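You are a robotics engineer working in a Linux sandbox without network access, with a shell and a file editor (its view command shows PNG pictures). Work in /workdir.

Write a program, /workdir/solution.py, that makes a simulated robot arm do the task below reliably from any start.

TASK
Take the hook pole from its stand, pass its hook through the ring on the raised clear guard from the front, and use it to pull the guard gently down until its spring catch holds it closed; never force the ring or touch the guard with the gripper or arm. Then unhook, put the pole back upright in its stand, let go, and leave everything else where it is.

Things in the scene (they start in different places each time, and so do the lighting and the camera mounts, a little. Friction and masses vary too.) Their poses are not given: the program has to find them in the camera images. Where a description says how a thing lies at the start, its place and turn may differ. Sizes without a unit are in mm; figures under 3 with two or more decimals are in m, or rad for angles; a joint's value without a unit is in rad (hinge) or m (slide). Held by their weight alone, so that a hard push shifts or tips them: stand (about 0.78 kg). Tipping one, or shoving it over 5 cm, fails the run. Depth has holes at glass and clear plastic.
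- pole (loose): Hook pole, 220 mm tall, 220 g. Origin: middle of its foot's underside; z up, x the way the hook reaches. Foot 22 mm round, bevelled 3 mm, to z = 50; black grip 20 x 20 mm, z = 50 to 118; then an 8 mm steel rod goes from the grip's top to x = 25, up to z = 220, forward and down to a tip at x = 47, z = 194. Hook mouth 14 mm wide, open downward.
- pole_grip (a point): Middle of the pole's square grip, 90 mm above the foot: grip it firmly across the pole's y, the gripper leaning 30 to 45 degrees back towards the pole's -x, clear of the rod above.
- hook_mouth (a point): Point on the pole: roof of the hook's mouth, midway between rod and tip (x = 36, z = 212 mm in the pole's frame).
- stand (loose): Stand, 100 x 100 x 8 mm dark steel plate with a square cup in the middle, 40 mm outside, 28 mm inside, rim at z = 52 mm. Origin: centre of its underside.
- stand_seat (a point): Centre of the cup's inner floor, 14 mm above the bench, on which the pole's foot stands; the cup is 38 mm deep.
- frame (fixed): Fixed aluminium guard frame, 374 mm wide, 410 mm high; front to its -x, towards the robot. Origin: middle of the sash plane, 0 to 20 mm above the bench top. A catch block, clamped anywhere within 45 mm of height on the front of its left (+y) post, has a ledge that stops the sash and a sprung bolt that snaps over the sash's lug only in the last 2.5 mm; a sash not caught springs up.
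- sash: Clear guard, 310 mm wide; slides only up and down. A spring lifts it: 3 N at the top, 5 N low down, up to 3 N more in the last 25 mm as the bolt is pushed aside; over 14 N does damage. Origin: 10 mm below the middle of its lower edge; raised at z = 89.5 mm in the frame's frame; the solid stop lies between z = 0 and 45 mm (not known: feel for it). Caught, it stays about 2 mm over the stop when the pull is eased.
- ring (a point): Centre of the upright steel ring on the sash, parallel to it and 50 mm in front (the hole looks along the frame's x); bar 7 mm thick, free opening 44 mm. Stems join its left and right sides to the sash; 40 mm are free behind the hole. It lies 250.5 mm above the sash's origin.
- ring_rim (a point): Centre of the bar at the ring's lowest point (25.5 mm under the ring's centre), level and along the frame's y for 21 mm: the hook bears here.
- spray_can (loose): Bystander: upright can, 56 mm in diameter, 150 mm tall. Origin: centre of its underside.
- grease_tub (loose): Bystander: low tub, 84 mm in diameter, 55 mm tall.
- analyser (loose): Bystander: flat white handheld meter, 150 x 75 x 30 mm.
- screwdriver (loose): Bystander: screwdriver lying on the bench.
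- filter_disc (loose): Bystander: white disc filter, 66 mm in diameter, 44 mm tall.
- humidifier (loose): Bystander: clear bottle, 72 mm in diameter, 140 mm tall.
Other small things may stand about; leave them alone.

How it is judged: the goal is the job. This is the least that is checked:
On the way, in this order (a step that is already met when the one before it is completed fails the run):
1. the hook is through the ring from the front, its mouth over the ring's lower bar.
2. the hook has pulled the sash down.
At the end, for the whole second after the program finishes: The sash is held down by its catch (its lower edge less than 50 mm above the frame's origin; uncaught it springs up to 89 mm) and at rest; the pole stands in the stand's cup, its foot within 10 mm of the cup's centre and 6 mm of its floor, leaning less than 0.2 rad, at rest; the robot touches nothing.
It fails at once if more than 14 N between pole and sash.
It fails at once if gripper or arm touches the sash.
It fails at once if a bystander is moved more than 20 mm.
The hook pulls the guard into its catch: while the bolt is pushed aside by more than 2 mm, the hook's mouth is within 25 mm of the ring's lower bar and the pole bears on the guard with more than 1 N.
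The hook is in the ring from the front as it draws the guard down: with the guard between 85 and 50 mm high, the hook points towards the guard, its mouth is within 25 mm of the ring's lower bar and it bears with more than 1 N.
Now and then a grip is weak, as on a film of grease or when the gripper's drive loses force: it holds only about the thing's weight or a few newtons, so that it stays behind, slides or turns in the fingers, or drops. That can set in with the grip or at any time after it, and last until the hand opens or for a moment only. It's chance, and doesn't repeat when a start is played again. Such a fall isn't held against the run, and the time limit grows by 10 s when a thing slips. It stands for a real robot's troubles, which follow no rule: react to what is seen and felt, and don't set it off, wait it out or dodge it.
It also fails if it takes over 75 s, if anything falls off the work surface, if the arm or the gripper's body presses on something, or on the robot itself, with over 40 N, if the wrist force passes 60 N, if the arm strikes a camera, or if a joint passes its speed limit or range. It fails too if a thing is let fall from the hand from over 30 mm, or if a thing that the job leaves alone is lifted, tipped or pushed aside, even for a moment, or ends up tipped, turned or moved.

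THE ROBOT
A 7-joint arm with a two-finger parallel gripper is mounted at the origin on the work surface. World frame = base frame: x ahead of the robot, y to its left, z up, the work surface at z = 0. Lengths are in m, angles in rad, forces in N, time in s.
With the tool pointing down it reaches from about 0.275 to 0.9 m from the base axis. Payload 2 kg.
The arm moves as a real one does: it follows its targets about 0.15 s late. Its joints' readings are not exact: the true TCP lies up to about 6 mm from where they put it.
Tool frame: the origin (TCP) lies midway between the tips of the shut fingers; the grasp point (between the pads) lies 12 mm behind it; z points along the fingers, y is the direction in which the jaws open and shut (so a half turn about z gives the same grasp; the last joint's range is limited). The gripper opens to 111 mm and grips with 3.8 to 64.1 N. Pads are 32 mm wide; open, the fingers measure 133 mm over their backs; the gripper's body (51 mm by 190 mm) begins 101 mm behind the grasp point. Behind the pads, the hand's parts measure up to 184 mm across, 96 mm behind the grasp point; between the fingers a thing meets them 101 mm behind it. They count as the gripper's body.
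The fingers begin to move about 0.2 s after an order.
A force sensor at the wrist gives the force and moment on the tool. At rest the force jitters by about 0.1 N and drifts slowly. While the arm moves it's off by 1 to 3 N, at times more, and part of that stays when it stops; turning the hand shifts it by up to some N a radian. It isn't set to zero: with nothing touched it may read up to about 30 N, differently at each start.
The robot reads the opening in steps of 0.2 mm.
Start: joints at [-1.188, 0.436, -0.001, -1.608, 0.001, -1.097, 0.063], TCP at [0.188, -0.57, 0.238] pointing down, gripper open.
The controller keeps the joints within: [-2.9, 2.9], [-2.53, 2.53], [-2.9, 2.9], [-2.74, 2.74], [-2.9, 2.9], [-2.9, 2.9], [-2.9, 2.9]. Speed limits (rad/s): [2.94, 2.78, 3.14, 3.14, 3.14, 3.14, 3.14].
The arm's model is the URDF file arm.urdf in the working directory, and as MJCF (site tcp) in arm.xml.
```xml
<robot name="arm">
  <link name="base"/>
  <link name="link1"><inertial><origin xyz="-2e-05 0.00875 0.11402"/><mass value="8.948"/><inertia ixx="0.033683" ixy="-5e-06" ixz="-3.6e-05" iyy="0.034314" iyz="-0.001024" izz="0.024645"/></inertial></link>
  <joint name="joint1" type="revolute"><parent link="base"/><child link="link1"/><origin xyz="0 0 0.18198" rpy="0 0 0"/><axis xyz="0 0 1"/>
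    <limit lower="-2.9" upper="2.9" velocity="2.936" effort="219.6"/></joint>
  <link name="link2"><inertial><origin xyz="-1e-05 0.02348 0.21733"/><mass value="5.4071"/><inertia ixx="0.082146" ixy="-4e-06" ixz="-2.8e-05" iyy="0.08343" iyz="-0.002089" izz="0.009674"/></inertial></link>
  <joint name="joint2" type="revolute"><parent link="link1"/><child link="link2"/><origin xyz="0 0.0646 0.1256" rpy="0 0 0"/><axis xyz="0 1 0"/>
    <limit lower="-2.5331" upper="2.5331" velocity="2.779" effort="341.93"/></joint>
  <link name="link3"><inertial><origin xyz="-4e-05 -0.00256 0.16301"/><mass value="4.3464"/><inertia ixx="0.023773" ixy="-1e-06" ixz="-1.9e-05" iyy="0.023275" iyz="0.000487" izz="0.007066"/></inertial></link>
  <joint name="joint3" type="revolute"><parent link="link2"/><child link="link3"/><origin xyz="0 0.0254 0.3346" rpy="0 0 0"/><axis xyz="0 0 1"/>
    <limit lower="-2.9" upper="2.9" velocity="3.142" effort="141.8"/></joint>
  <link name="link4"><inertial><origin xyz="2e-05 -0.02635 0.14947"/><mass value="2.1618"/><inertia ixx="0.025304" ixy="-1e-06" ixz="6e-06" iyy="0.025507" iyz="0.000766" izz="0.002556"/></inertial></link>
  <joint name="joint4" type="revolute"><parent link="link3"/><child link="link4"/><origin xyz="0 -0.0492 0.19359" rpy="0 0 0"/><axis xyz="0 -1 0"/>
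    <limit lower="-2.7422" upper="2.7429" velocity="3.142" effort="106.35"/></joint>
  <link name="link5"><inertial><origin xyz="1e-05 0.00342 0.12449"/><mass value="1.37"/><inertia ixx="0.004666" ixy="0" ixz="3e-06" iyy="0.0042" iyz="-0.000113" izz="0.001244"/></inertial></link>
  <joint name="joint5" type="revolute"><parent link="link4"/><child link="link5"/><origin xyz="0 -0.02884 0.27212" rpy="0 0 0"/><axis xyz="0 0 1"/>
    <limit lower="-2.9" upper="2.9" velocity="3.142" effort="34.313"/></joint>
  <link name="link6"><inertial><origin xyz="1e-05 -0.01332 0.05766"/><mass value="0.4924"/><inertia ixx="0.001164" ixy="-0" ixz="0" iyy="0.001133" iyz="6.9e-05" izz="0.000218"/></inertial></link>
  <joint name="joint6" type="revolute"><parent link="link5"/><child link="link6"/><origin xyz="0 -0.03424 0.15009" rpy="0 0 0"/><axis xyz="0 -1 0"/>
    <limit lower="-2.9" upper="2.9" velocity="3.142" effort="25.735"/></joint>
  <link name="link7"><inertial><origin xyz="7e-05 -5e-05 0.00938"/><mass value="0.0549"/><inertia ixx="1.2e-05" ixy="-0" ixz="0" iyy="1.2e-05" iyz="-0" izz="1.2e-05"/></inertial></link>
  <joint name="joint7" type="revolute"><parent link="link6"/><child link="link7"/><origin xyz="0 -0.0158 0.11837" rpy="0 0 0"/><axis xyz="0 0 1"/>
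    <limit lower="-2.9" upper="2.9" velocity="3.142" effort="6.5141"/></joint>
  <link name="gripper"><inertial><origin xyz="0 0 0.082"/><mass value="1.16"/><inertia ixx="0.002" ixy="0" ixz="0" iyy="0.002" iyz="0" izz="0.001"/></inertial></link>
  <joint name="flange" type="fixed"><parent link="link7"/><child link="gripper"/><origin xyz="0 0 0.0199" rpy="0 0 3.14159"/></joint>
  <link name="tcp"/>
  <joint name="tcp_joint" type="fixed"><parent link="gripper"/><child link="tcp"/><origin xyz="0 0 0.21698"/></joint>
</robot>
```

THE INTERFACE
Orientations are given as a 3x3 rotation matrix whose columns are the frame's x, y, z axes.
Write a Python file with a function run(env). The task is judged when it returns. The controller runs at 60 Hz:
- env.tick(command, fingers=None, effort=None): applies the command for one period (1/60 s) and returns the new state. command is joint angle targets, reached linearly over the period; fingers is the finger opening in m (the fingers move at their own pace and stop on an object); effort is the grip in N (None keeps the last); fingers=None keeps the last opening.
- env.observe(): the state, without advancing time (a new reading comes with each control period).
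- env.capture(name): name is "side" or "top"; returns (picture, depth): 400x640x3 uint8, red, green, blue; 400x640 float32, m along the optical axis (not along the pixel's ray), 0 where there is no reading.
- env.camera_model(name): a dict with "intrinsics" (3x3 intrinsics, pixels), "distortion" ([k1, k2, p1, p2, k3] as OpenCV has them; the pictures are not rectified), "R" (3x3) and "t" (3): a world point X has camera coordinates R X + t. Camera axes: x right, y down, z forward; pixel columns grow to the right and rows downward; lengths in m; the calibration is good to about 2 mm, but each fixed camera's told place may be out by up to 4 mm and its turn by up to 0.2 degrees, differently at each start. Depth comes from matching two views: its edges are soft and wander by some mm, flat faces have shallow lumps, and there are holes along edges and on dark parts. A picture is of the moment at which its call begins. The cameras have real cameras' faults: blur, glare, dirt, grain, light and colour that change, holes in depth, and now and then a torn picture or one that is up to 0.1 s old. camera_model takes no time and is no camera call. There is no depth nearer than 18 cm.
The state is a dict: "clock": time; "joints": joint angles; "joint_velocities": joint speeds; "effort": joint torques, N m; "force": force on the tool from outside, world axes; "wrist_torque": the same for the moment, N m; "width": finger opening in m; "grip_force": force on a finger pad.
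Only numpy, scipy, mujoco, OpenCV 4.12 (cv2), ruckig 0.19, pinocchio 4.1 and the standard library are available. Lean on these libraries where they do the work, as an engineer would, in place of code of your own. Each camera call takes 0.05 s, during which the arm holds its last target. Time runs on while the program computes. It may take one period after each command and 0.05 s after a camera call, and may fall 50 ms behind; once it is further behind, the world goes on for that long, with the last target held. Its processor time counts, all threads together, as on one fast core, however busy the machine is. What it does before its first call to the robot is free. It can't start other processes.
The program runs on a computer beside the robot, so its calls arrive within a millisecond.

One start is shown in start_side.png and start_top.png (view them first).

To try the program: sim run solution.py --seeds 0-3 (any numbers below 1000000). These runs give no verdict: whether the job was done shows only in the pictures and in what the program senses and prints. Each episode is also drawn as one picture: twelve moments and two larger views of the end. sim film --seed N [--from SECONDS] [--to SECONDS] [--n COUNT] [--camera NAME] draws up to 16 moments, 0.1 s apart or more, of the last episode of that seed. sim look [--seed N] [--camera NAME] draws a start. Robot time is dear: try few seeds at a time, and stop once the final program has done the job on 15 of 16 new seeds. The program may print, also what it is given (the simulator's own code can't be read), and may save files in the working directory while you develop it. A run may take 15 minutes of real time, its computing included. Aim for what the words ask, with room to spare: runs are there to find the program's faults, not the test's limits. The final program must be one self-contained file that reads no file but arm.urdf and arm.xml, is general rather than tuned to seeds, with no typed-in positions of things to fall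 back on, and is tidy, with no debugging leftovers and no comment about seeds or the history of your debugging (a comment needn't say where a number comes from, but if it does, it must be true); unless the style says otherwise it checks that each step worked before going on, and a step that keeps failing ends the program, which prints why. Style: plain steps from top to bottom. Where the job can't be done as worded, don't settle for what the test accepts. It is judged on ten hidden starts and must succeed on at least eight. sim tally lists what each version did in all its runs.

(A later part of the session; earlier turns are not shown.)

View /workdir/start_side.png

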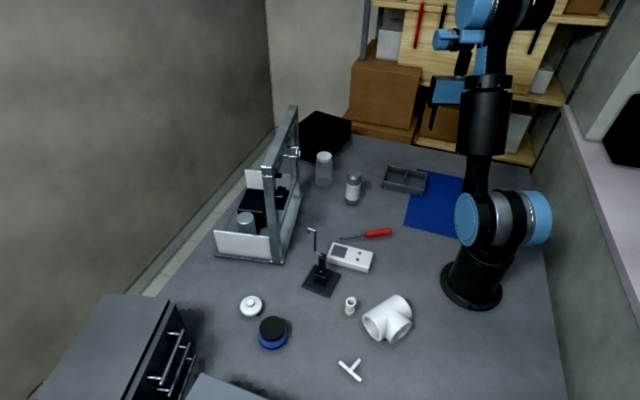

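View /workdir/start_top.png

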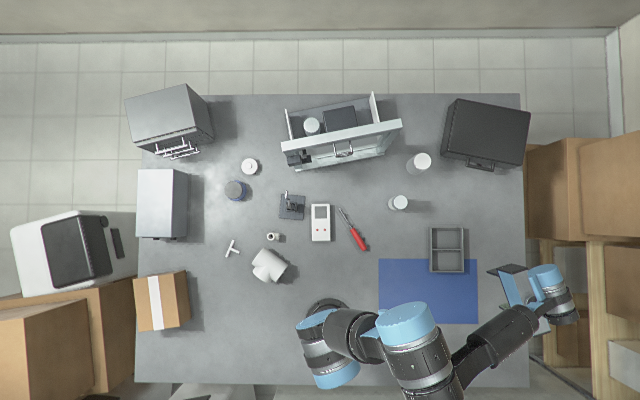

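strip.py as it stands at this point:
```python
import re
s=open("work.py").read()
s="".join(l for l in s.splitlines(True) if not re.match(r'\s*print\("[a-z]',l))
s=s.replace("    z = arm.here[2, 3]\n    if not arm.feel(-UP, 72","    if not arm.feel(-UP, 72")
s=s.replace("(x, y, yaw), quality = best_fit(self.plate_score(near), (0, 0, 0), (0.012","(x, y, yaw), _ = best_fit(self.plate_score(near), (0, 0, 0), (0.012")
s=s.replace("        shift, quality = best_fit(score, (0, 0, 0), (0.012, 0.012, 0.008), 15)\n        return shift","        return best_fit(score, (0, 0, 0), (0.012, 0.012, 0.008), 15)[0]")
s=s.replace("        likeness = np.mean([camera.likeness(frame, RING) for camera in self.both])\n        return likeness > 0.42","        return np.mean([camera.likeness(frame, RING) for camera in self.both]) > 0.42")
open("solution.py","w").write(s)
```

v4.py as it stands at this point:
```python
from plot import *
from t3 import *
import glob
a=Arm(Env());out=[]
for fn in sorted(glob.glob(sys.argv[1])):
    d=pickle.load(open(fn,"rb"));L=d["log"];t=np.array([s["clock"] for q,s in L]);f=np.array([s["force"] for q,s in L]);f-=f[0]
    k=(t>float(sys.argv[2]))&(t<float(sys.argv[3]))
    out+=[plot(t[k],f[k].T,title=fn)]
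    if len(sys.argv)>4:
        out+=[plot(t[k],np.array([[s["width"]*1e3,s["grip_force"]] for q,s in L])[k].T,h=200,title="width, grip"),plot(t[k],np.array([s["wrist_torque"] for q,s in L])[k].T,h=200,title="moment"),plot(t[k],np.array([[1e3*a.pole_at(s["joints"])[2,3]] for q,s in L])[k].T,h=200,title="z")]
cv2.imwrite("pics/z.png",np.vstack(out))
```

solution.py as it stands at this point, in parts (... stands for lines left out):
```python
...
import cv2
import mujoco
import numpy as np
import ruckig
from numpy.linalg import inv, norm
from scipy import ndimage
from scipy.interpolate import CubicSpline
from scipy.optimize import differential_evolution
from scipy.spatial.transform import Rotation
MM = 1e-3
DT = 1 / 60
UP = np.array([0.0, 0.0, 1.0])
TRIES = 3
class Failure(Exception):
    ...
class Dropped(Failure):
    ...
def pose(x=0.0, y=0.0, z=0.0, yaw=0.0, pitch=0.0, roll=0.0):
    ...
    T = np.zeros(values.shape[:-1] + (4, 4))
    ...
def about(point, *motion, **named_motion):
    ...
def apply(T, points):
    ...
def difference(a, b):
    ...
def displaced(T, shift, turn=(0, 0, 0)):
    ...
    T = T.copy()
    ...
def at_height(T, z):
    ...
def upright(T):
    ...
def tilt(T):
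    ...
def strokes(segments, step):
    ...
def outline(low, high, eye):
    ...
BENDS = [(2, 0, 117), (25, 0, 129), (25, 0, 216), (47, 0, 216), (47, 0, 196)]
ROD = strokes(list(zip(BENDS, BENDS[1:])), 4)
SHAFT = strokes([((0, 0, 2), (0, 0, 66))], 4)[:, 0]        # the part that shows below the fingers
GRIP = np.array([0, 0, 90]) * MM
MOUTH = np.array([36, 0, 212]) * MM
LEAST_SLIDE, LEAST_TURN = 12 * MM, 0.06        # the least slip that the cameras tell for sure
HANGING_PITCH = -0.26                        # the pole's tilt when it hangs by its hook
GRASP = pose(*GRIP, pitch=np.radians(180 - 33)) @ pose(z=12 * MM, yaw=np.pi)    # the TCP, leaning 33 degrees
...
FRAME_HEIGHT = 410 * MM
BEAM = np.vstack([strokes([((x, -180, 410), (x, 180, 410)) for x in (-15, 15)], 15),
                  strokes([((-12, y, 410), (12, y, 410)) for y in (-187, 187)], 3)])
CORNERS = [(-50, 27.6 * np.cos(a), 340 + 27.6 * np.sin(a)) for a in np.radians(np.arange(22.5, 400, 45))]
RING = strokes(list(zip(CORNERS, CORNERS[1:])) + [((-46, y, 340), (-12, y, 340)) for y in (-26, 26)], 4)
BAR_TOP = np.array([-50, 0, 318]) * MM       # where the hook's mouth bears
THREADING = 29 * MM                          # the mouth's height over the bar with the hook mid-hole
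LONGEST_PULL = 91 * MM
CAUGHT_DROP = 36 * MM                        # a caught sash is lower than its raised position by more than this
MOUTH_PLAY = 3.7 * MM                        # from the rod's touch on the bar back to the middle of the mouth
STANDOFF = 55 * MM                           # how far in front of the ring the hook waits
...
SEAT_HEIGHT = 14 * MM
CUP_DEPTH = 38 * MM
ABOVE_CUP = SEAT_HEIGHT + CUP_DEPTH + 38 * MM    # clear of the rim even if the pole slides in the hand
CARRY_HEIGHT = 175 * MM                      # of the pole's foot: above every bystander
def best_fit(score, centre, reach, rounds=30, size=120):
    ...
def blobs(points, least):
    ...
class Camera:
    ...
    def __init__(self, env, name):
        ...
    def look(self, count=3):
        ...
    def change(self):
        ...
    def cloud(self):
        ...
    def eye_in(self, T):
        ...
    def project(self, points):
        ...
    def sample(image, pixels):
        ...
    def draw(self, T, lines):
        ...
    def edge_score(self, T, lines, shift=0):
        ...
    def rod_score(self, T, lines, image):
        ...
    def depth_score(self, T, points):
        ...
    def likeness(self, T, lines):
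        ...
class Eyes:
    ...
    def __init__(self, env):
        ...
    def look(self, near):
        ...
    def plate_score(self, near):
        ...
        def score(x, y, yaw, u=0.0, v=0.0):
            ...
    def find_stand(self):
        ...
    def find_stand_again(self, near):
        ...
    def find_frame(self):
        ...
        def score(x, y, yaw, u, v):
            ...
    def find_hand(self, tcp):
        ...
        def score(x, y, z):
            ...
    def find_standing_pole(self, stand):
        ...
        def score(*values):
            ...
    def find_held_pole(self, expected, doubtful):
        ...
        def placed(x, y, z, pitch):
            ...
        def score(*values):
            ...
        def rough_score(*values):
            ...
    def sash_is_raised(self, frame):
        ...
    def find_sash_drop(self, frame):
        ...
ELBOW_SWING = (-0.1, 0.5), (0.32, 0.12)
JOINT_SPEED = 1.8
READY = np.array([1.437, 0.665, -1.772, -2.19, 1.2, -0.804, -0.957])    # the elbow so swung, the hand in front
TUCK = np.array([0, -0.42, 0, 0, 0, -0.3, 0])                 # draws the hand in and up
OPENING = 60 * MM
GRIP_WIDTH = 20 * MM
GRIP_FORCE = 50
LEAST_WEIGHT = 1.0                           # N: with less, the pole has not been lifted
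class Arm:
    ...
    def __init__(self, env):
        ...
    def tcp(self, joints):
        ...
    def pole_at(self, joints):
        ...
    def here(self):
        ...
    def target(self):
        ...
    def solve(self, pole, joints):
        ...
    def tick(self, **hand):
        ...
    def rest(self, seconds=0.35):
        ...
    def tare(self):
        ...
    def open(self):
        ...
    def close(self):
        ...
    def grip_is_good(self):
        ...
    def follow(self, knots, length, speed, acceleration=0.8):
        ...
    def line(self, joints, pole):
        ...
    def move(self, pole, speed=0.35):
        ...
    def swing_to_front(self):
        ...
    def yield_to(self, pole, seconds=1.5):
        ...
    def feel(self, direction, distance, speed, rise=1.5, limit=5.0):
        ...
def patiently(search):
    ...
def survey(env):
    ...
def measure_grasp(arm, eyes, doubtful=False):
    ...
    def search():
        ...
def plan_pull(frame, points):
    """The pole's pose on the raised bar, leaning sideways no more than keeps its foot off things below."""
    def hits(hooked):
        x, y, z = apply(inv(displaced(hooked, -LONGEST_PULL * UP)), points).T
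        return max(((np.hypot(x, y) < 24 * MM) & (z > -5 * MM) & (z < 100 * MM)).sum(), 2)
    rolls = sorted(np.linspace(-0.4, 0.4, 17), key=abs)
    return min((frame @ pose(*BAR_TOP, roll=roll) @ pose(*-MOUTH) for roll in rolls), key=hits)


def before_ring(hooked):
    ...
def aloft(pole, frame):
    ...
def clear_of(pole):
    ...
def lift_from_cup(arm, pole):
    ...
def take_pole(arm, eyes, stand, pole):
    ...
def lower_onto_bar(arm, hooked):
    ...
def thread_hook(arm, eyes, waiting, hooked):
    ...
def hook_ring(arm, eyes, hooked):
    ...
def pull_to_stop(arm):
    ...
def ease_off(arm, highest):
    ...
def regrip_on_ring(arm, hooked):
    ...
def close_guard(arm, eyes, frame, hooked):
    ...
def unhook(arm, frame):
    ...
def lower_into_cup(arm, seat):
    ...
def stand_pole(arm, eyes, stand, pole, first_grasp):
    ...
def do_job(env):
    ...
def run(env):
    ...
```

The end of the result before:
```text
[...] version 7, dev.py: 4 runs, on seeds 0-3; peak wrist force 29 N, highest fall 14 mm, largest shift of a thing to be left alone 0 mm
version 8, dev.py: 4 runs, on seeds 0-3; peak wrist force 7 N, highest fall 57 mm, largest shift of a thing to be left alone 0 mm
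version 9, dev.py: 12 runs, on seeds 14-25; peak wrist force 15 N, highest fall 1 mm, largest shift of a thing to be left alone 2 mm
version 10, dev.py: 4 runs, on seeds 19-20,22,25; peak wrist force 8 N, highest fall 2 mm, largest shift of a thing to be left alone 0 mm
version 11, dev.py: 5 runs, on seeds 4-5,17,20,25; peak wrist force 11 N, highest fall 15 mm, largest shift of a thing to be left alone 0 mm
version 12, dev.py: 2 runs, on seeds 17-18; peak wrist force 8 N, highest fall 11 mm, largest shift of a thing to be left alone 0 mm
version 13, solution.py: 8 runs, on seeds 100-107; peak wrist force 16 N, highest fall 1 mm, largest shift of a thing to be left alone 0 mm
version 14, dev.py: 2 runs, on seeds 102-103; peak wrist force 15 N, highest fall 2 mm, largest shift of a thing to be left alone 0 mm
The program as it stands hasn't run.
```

```bash
cd /workdir && sed -n 322,520p work.py
```

```bash
cd /workdir && sed -i 's/np.linspace(-0.4, 0.4, 17)/np.linspace(-0.3, 0.3, 13)/' work.py && python3 strip.py && cat work.py wrap.py > dev.py && sim run dev.py --seeds 103
```

```text

    def find_standing_pole(self, stand):
        """The pole's pose in the stand's cup."""
        seat = stand @ pose(z=SEAT_HEIGHT)
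        sides = outline((-10, -10, 55), (10, 10, 118), self.side.eye_in(seat))
        grip = strokes([edge for edge in sides if edge[1, 2] > 100], 5)

        def score(*values):
            T = seat @ pose(*values[:2], 0, *values[2:])
            return sum(c.rod_score(T, ROD, c.picture) for c in self.both) + self.side.edge_score(T, grip)
        (x, y, yaw), quality = best_fit(score, np.zeros(3), (0.004, 0.004, np.pi), 15)
        leaning, leaning_quality = best_fit(score, (0, 0, yaw, 0, 0), (0.004, 0.004, 0.5, 0.2, 0.2))
        print("pole", x, y, yaw, quality, leaning, leaning_quality)
        if max(quality, leaning_quality) < 26:
            raise Failure("the pole is not seen in its stand")
        if leaning_quality > quality + 5:
            return seat @ pose(*leaning[:2], 0, *leaning[2:])
        return seat @ pose(x, y, 0, yaw)

    def find_held_pole(self, expected, doubtful):
        """The pose of the pole, which may have slid or turned in the plane of the pads.

        The pictures tell height and tilt less exactly than the joints do, so unless
        the expected pose is doubtful, only a large slip is believed.
        """
        x, y, _ = self.side.eye_in(expected)
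        across = 11 * np.array([-y, x, 0]) / np.hypot(x, y)
        foot = strokes([(k * across + 4 * UP, k * across + 44 * UP) for k in (-1, 1)], 5)
        images = [(camera, image) for camera in self.both for image in (camera.picture, camera.change())]

        def placed(x, y, z, pitch):
            return expected @ about(GRIP, x, y, z, 0, pitch)

        def score(*values):
            T = placed(*values)
            return sum(camera.rod_score(T, ROD, image) for camera, image in images) / 2 + self.side.edge_score(T, foot)

        def rough_score(*values):
            T = placed(*values)
            return score(*values) + self.side.depth_score(T, SHAFT) + 0.3 * self.side.depth_score(T, ROD[:, 0])
        (x, y, _), unmoved = best_fit(lambda x, y, z: score(x, y, z, 0), (0, 0, 0), (0.01, 0.012, 0.005), 15, 60)
        rough, _ = best_fit(rough_score, (0, y / 2, -0.012, 0), (0.016, 0.009, 0.04, 0.45), 22, 200)
        values, moved = best_fit(score, rough, (0.005, 0.005, 0.006, 0.04), 15, 80)
        print("held", x, y, unmoved, values, moved)
        large = abs(values[2]) > LEAST_SLIDE or abs(values[3]) > LEAST_TURN
        if max(moved, unmoved) < 21:
            raise Failure("the pole is not seen in the hand")
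        return placed(*values) if moved > unmoved + 1 and (large or doubtful) else placed(x, y, 0, 0)

    def sash_is_raised(self, frame):
        """Whether the ring is still where the first pictures showed it."""
        likeness = np.mean([camera.likeness(frame, RING) for camera in self.both])
        print("ring likeness", likeness)
        return likeness > 0.42

    def find_sash_drop(self, frame):
        """How far the ring of the lowered sash is below its raised position."""
        x, drop = np.mgrid[-2:3:2, 40:92:2].reshape(2, -1) * MM
        T = frame @ pose(x, 0, -drop)
        score = sum(c.rod_score(T, RING, c.picture) + c.rod_score(T, RING, c.change()) for c in self.both)
        return drop[score.argmax()]


# ---------------------------------------------------------------- moving

# The elbow is swung out to the left, which keeps the wrist off its singularity. As the hook points
# more to the left of the arm's plane (first pair: sine), less is needed (second pair: m), and
# more would hide the hand from the cameras.
ELBOW_SWING = (-0.1, 0.5), (0.32, 0.12)
JOINT_SPEED = 1.8
READY = np.array([1.437, 0.665, -1.772, -2.19, 1.2, -0.804, -0.957])    # the elbow so swung, the hand in front
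TUCK = np.array([0, -0.42, 0, 0, 0, -0.3, 0])                 # draws the hand in and up
OPENING = 60 * MM
GRIP_WIDTH = 20 * MM
GRIP_FORCE = 50
LEAST_WEIGHT = 1.0                           # N: with less, the pole has not been lifted


class Arm:
    """The arm, commanded in poses of the pole that it holds or is about to hold."""

    def __init__(self, env):
        self.env = env
        self.model = mujoco.MjModel.from_xml_path("arm.xml")
        self.data = mujoco.MjData(self.model)
        self.state = env.observe()
        self.joints = self.state["joints"].copy()
        self.grasp = GRASP                   # the TCP in the pole's frame
        self.holding = False
        self.shifted = False                 # the pole no longer sits in the hand as it was picked up
        self.slipped = False                 # the pole has moved in the present grip
        self.zero = self.state["force"]

    def tcp(self, joints):
        self.data.qpos[:] = joints
        mujoco.mj_kinematics(self.model, self.data)
        T = np.eye(4)
        T[:3, :3], T[:3, 3] = self.data.site("tcp").xmat.reshape(3, 3), self.data.site("tcp").xpos
        return T

    def pole_at(self, joints):
        return self.tcp(joints) @ inv(self.grasp)

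    @property
    def here(self):
        """The pole's pose by the joints' readings."""
        return self.pole_at(self.state["joints"])

    @property
    def target(self):
        """The pole's pose as commanded."""
        return self.pole_at(self.joints)

    def solve(self, pole, joints):
        """Inverse kinematics from nearby joints; the elbow's swing is the seventh equation."""
        J, at_elbow = np.zeros((7, 7)), np.zeros((3, 7))
        elbow = self.data.body("link4")
        for _ in range(3):
            error = difference(self.tcp(joints), pole @ self.grasp)
            x, y, _ = self.data.body("link6").xpos
            left = np.array([-y, x, 0]) / np.hypot(x, y)
            mujoco.mj_comPos(self.model, self.data)
            mujoco.mj_jacSite(self.model, self.data, J[:3], J[3:6], 0)
            mujoco.mj_jacBody(self.model, self.data, at_elbow, None, elbow.id)
            J[6] = left @ at_elbow
            swing = np.interp(left @ pole[:3, 0], *ELBOW_SWING)
            error = np.r_[error, swing - left @ elbow.xpos]
            joints = joints + J.T @ np.linalg.solve(J @ J.T + 1e-5 * np.eye(7), error)
        return joints

    def tick(self, **hand):
        self.state = self.env.tick(self.joints, **hand)
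        if self.holding and self.state["width"] < 4 * MM:
            self.holding = False
            raise Dropped("the pole has dropped from the hand")

    def rest(self, seconds=0.35):
        """Hold still; returns the force on the tool, relative to self.zero."""
        forces = []
        for _ in range(round(seconds / DT)):
            self.tick()
            forces.append(self.state["force"])
        return np.mean(forces[-8:], 0) - self.zero

    def tare(self):
        """Hold still and take the present force as zero."""
        self.zero = self.zero + self.rest()

    def open(self):
        self.holding = False
        self.tick(fingers=OPENING)
        self.rest(0.6)

    def close(self):
        """Grip the pole, lightly at first and again if it sits askew; True if the pads lie flat on it."""
        for _ in range(TRIES):
            self.tick(fingers=0, effort=10)
            self.rest(0.6)
            self.tick(effort=GRIP_FORCE)
            self.rest(0.35)
            print("width", self.state["width"])
            if abs(self.state["width"] - GRIP_WIDTH) < 0.6 * MM:
                self.holding, self.slipped = True, False
                return True
            self.tick(fingers=GRIP_WIDTH + 8 * MM)
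            self.rest(0.4)
        return False

    def grip_is_good(self):
        """Whether the fingers press firmly on the pole's square grip, with no slip seen since they closed."""
        return (not self.slipped and abs(self.state["width"] - GRIP_WIDTH) < 1 * MM
                and self.state["grip_force"] > GRIP_FORCE / 2)

    def follow(self, knots, length, speed, acceleration=0.8):
        """Run along a joint path of the given length, slowly enough for every joint."""
        if (abs(np.array(knots)) > self.model.jnt_range[:, 1] - 0.02).any():
            raise Failure("a move is outside the joints' range")
        path = CubicSpline(np.linspace(0, length, len(knots)), knots)
        plan, profile = ruckig.InputParameter(1), ruckig.Trajectory(1)
        plan.target_position = [length]
        plan.max_velocity = [min(speed, JOINT_SPEED / (abs(path(path.x, 1)).max() + 1e-6))]
        plan.max_acceleration, plan.max_jerk = [acceleration], [8 * acceleration]
        ruckig.Ruckig(1).calculate(plan, profile)
        for t in np.arange(DT, profile.duration + DT, DT):
            self.joints = path(profile.at_time(min(t, profile.duration))[0][0])
            self.tick()

    def line(self, joints, pole):
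        """Joint positions along the straight line from the given joints to a pose, and its length."""
        start = self.pole_at(joints)
        change = difference(start, pole)
        length = max(norm(change[:3]), 0.25 * norm(change[3:]), 1e-4)
        knots = [joints]
        for share in np.linspace(0, 1, 4 + int(length / 0.02))[1:]:
            knots.append(self.solve(displaced(start, share * change[:3], share * change[3:]), knots[-1]))
        if norm(difference(self.pole_at(knots[-1]), pole)) > 2 * MM:
            raise Failure("a move is out of the arm's reach")
        return knots, length
```

```text
seed 103: ran (45.56 s, 2.26 s of it while the program computed)
  peaks (forces smoothed over 0.04 s; joint_speed as a share of its limit): {'wrist_N': 9.29, 'joint_speed': 0.62}
  printed:
      0.9 stand [0.4178, -0.1809] 1.1594 -1.035 61.5127
      1.1 frame 0.5531 0.0409 0.0006 0.1504 -0.5193 0.1711 89.6419
      1.2 pole -0.0007 0.0022 -0.1399 45.5258 [-0.003, 0.004, 0.0018, 0.0163, 0.0352] 46.3251
      6.6 hand [-0.0004, 0.0058, 0.0024] 73.2799
      7.9 width 0.02
      8.8 weight 2.2513 49.432
     13.3 held 0.0006 0.0115 33.3263 [0.0002, 0.0036, -0.005, 0.0241] 36.2335
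     16.6 touch True 0.001
     18.9 bar True 0.0068
     23.2 bolt 0.06
     28.5 eased 0.0055
     37.2 held 0.0006 -0.0067 35.1269 [0.0012, -0.0106, -0.0057, 0.0114] 35.9535
     40.7 floor True 0.0037 [-1.3129, -1.5164, 5.0558]
     43.5 stand moved -0.0001 0.0024 0.0051 60.5798
     43.7 pole 0.001 0.0038 -0.1686 45.4559 [0.0003, 0.004, -0.1088, 0.0054, 0.0119] 45.6823
     43.7 ring likeness 0.0627
     43.7 Done: the guard is closed and the pole is back in its stand.
    log 073610_0.0132
seed 103 drawn, picture: /workdir/pics/film_70_103.png
1 run
```

View /workdir/pics/film_70_103.png

```bash
cd /workdir && python3 v4.py "data/r_073610*" 14 36; ls data
```

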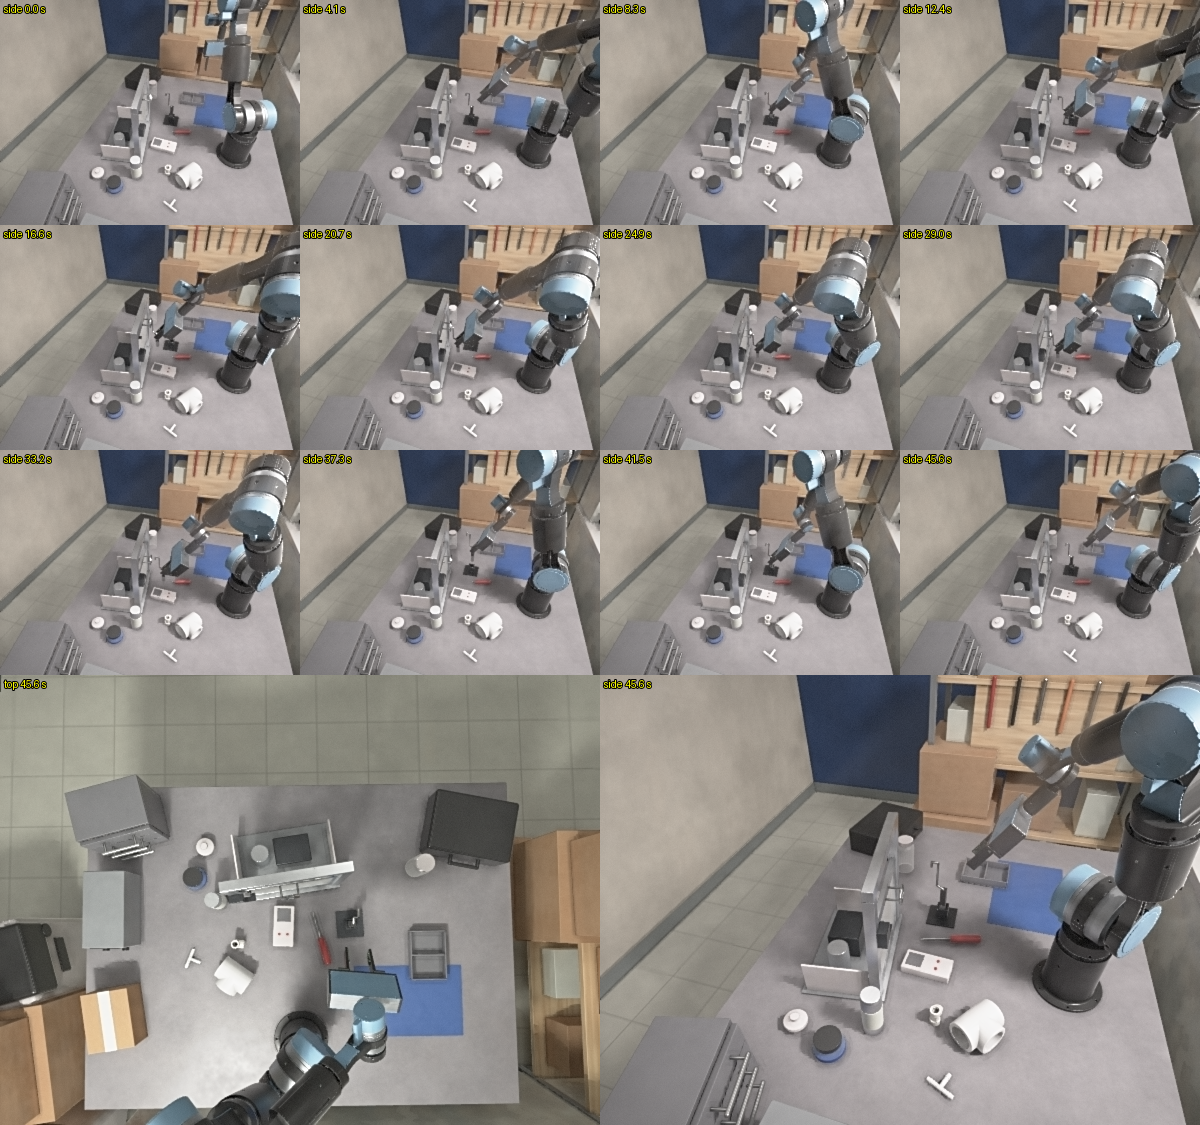

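```text
e0.pkl
e1.pkl
r_073322_0.0072.pkl
r_073347_0.0132.pkl
r_073610_0.0132.pkl
s0.pkl
s1.pkl
s2.pkl
s3.pkl
s4.pkl
s5.pkl
```

View /workdir/pics/z.png

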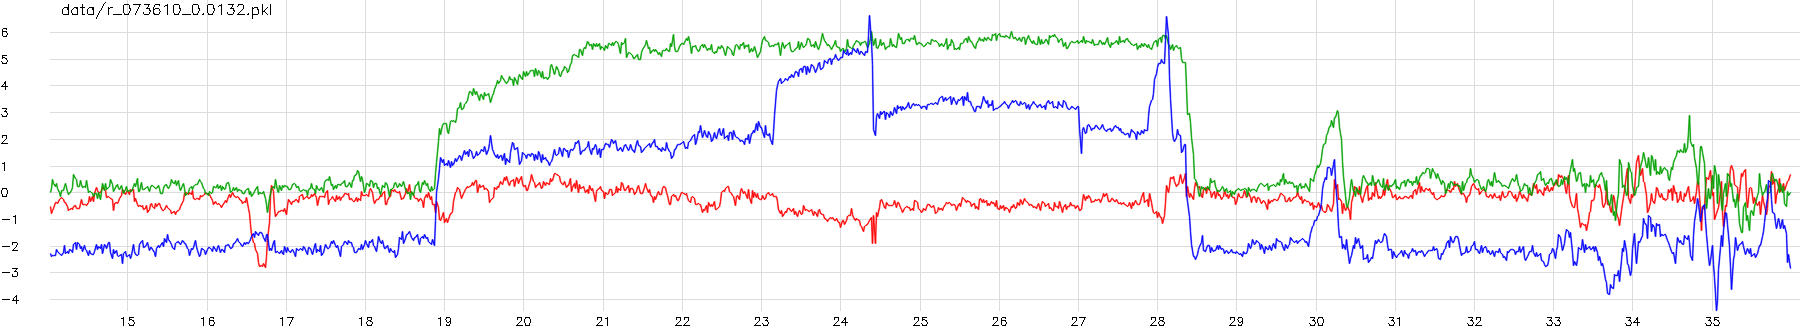

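```bash
cd /workdir && cat > t16.py <<'E'
import pickle,glob,numpy as np
for f in sorted(glob.glob("old/**/r_*.pkl",recursive=True)+glob.glob("data/r_*.pkl")):
    d=pickle.load(open(f,"rb")); n=d["notes"]
    g=lambda k:[(t,a) for t,a in n if a[0]==k]
    if not g("bolt") or not g("held") or not g("bar"): continue
    T=np.array([s["clock"] for q,s in d["log"]]);F=np.array([s["force"] for q,s in d["log"]])
    tb=g("bar")[0][0]; t1=g("bolt")[0][0]
    z=F[(T>tb-1.0)&(T<tb-0.4)].mean(0); p=F[(T>t1-1)&(T<t1-0.3)].mean(0)-z
    h=g("held")[0][1]
    print(f[-18:], np.round(p,1), "bar",np.round(g("bar")[0][1][-1]*1e3,1), [np.round(np.array(x)*(1e3 if i!=2 and i!=4 else 1),1).tolist() for i,x in enumerate(h[1:])], np.round(g("hand")[0][1][1]*1e3,1) if g("hand") else "")
E
python3 t16.py
```

```text
_073322_0.0072.pkl [ 0.1 -0.6  3.7] bar -0.3 [3.8, 3.7, 38.2, [3.5, 3.8, 0.8, 9.9], 38.6] [ 0.3 -0.1 -0. ]
_073347_0.0132.pkl [ 0.4 -0.5  3.8] bar 2.4 [2.7, 3.1, 33.2, [0.3, 2.6, -6.1, 31.8], 36.6] [-0.6  5.3  1.1]
_073610_0.0132.pkl [-0.1  5.1  4.1] bar 6.8 [0.6, 11.5, 33.3, [0.2, 3.6, -5.0, 24.1], 36.2] [-0.4  5.8  2.4]
_065518_0.0121.pkl [ 0.3 -0.2  3.4] bar 33.6 [[-0.5, -0.3, -6.8, 8.2], 37226.2, [-0.0, -0.0, -0.0, 0.0], 37224.1] [-3.1 -0.1  2.3]
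_065518_0.0146.pkl [ 0.1 -0.5  3.4] bar 31.0 [[-1.9, 1.2, -2.6, 6.6], 40242.4, [-0.0, 0.0, -0.0, 0.0], 40255.3] [-1.4 -2.9  5.1]
_065519_0.0063.pkl [ 0.2 -0.7  4. ] bar 32.4 [[-4.0, 0.5, -4.5, 36.0], 36611.0, [-0.0, 0.0, -0.0, 0.0], 36609.0] [-4.6  2.3  5.1]
_065520_0.0135.pkl [ 0.4 -0.4  3.2] bar 27.5 [[-0.9, -1.4, 1.8, -2.6], 38183.2, [-0.0, -0.0, 0.0, -0.0], 38171.1] [5.  3.3 0.9]
_065755_0.0090.pkl [ 0.4 -0.4  3.4] bar 26.6 [1.4, 1.2, 41.0, [0.6, 1.2, 0.1, 14.4], 41.6] [-1.6 -3.  -0.7]
_065755_0.0247.pkl [ 0.2 -0.5  3.7] bar 25.9 [1.4, 2.7, 36.3, [0.2, 1.9, -1.3, 25.0], 39.3] [ 1.4 -1.3  3.3]
_065756_0.0112.pkl [ 0.1 -0.6  4.1] bar 28.6 [2.0, 2.6, 35.9, [1.0, 3.1, 3.9, 28.4], 38.3] [-2.8 -1.6  2.8]
_065756_0.0179.pkl [ 0.4 -0.1  3.7] bar 24.6 [-0.4, 2.8, 40.4, [-1.3, 2.1, -1.4, 17.7], 41.6] [4.9 0.3 9.5]
_065850_0.0048.pkl [ 0.6 -0.1  3.3] bar 28.3 [0.7, -1.7, 38.2, [-1.2, -0.5, -6.3, 12.1], 40.0] [0.7 4.  3.4]
_065850_0.0149.pkl [ 0.3 -0.7  4.1] bar 29.2 [-0.2, -1.8, 36.9, [0.2, -1.9, -0.3, -3.1], 37.1] [1.  2.9 5. ]
_065853_0.0251.pkl [ 0.3 -0.6  3.7] bar 26.1 [0.0, 7.0, 25.7, [19.7, 7.6, 4.0, -23.2], 25.8] [-2.  -4.8 -2.2]
_065901_0.0196.pkl [ 0.4 -0.6  3.5] bar 27.7 [1.3, -3.2, 33.6, [1.3, -3.0, 0.4, -0.2], 33.6] [2.7 0.9 2.3]
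_070230_0.0146.pkl [ 0.3 -0.6  3.6] bar 29.0 [-0.5, -2.3, 37.9, [-1.3, -2.2, 4.4, 13.2], 39.0] [ 0.8 -0.3  5.2]
_070236_0.0007.pkl [ 0.6 -0.   3.7] bar 27.5 [1.0, 1.8, 33.7, [1.2, 1.0, -1.6, -2.5], 34.3] [2.8 1.9 3.9]
_070239_0.0135.pkl [ 0.4 -0.6  3.5] bar 29.9 [-0.6, -2.2, 37.8, [-1.0, -1.3, 3.3, 8.3], 39.0] [4.8 1.1 1. ]
_070453_0.0007.pkl [ 0.4 -0.1  3.6] bar 1.7 [1.4, 1.0, 33.8, [-2.9, 1.1, 49.8, 349.7], 23.8] [2.6 1.6 4.6]
_070457_0.0135.pkl [ 5.  -0.8  3.4] bar 4.8 [-1.3, 0.9, 30.2, [-0.3, 0.2, -21.3, 8.7], 38.1] [ 5.4  1.9 -2.7]
_070457_0.0146.pkl [ 0.3 -0.5  3.6] bar -0.1 [-0.4, -2.3, 37.9, [-1.2, -2.1, 4.4, 12.5], 39.0] [ 0.8 -0.3  5.2]
_070501_0.0215.pkl [3.2 0.1 3.7] bar 1.8 [3.0, 0.0, 39.6, [2.6, -0.4, -2.2, 11.0], 40.7] [-1.4  8.2  2.6]
_070918_0.0146.pkl [ 0.1 -0.5  3.4] bar -0.1 [-1.0, 1.1, 38.7, [-1.6, 0.6, -2.2, 1.7], 39.5] [-0.1 -2.6  1.3]
_070929_0.0007.pkl [ 0.6 -0.   3.8] bar 1.3 [1.4, 1.8, 32.8, [1.5, 1.5, -0.8, -0.9], 33.2] [3.1 1.9 4.4]
_070934_0.0215.pkl [ 0.2 -0.5  3.7] bar 1.8 [2.8, -0.2, 40.1, [2.5, -0.3, -1.8, 10.7], 41.0] [-1.6  8.1  3.3]
_070948_0.0135.pkl [ 0.5 -0.5  3.2] bar -0.4 [0.6, -4.7, 39.0, [-0.6, -4.3, 1.8, 12.3], 39.9] [3.3 5.4 4.5]
_071108_0.0181.pkl [ 0.5 -0.7  3.6] bar 1.8 [-0.1, -7.9, 39.1, [-0.2, -8.4, 1.6, 10.6], 39.7] [-5.6 11.1  7.7]
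_071110_0.0123.pkl [ 0.8 -0.1  3.5] bar 1.8 [1.7, -0.5, 37.0, [1.4, -2.6, -2.9, 5.9], 39.6] [-4.3  4.4 -0.3]
_071110_0.0314.pkl [-0.3 -0.3  3.9] bar 1.8 [-0.6, 1.9, 43.3, [0.3, -3.0, -6.1, -0.9], 45.6] [-2.  -0.9  3.6]
_071117_0.0157.pkl [ 4.7 -1.1  3.9] bar 3.0 [3.5, 2.2, 25.4, [-4.0, 1.9, 3.3, 82.2], 28.2] [-3.9  1.8  1.4]
_071200_0.0113.pkl [ 0.6 -0.4  3.4] bar 2.0 [0.3, 1.1, 36.2, [0.2, -0.0, -4.3, 6.5], 38.0] [-0.9  4.6  7. ]
_071204_0.0005.pkl [ 0.2 -0.9  3.8] bar 2.8 [0.2, -0.3, 32.5, [0.1, -0.0, 1.1, 41.2], 34.3] [1.1 5.3 5.5]
_071207_0.0042.pkl [ 5.1 -1.2  3.9] bar 2.7 [5.3, -3.3, 30.9, [1.2, -9.2, 2.4, 85.0], 44.9] [ 1.  12.1 12. ]
_071213_0.0160.pkl [ 0.3 -0.5  4.1] bar 2.7 [3.8, 5.8, 37.7, [2.7, 4.9, -8.2, 36.1], 42.0] [-2.8 -8.8 -0.6]
_071250_0.0066.pkl [ 0.3 -0.5  3.5] bar -0.1 [5.3, -1.1, 37.0, [5.6, -1.7, -1.9, -3.7], 37.7] [-0.1 -1.2  6.4]
_071252_0.0170.pkl [ 0.2 -1.   3.7] bar 1.5 [0.7, 2.6, 33.0, [0.9, 0.1, -2.7, 16.9], 34.0] [-4.1  5.7  5.6]
_071254_0.0263.pkl [ 3.2 -0.6  3.9] bar -1.2 [7.5, 8.0, 35.2, [-0.7, 8.7, -1.4, 98.6], 44.6] [-2.3 -9.   0.6]
_071304_0.0180.pkl [ 0.3 -0.2  3.5] bar -0.6 [1.4, -7.0, 27.9, [-2.7, -0.8, 7.9, 16.9], 33.7] [-4.6 -0.1  2.7]
_071544_0.0042.pkl [ 0.5 -0.7  3.6] bar 0.7 [-1.4, 6.9, 40.6, [-2.0, 7.4, -5.1, 13.6], 42.6] [ 0.5 -2.5  1.8]
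_071555_0.0160.pkl [5.6 0.5 7.6] bar 27.4 [2.9, 4.5, 38.0, [2.1, 2.0, -9.9, 21.1], 40.5] [-2.4 -6.9  3.7]
_071637_0.0263.pkl [ 0.4 -0.8  3.9] bar 3.0 [0.8, 4.6, 36.1, [-1.0, 1.8, -4.1, 41.5], 40.1] [-2.  -3.6  3.7]
_072026_0.0180.pkl [ 0.3 -0.8  3.4] bar 0.3 [-1.2, 0.7, 35.5, [-2.1, 0.5, 2.9, 17.0], 35.9] [-3.  -0.3 -0.4]
_072114_0.0160.pkl [-0.1 -0.7  3.9] bar 1.1 [3.6, 1.9, 38.5, [3.2, 1.9, -6.3, 9.6], 40.1] [-2.3 -6.4  3.9]
_072230_0.0063.pkl [ 0.5 -0.6  3.9] bar 1.9 [2.0, -0.0, 36.3, [1.9, 0.1, -3.7, 1.1], 36.3] [-3.3 -0.8  2.5]
_072232_0.0121.pkl [ 0.2 -0.3  3.4] bar 0.9 [-0.4, -1.1, 38.6, [-0.8, -1.1, -4.5, 6.9], 38.7] [-3.   0.4  2. ]
_072421_0.0181.pkl [ 0.5 -0.5  3.8] bar 24.7 [0.4, 4.1, 37.2, [-0.5, 4.3, 0.7, 12.4], 37.8] [-4.5  1.6 -1.7]
_072441_0.0113.pkl [ 0.7 -0.8  3.5] bar 24.5 [0.7, 2.8, 35.4, [-0.8, 3.0, 2.0, 34.2], 37.4] [-0.2  1.3  3. ]
```

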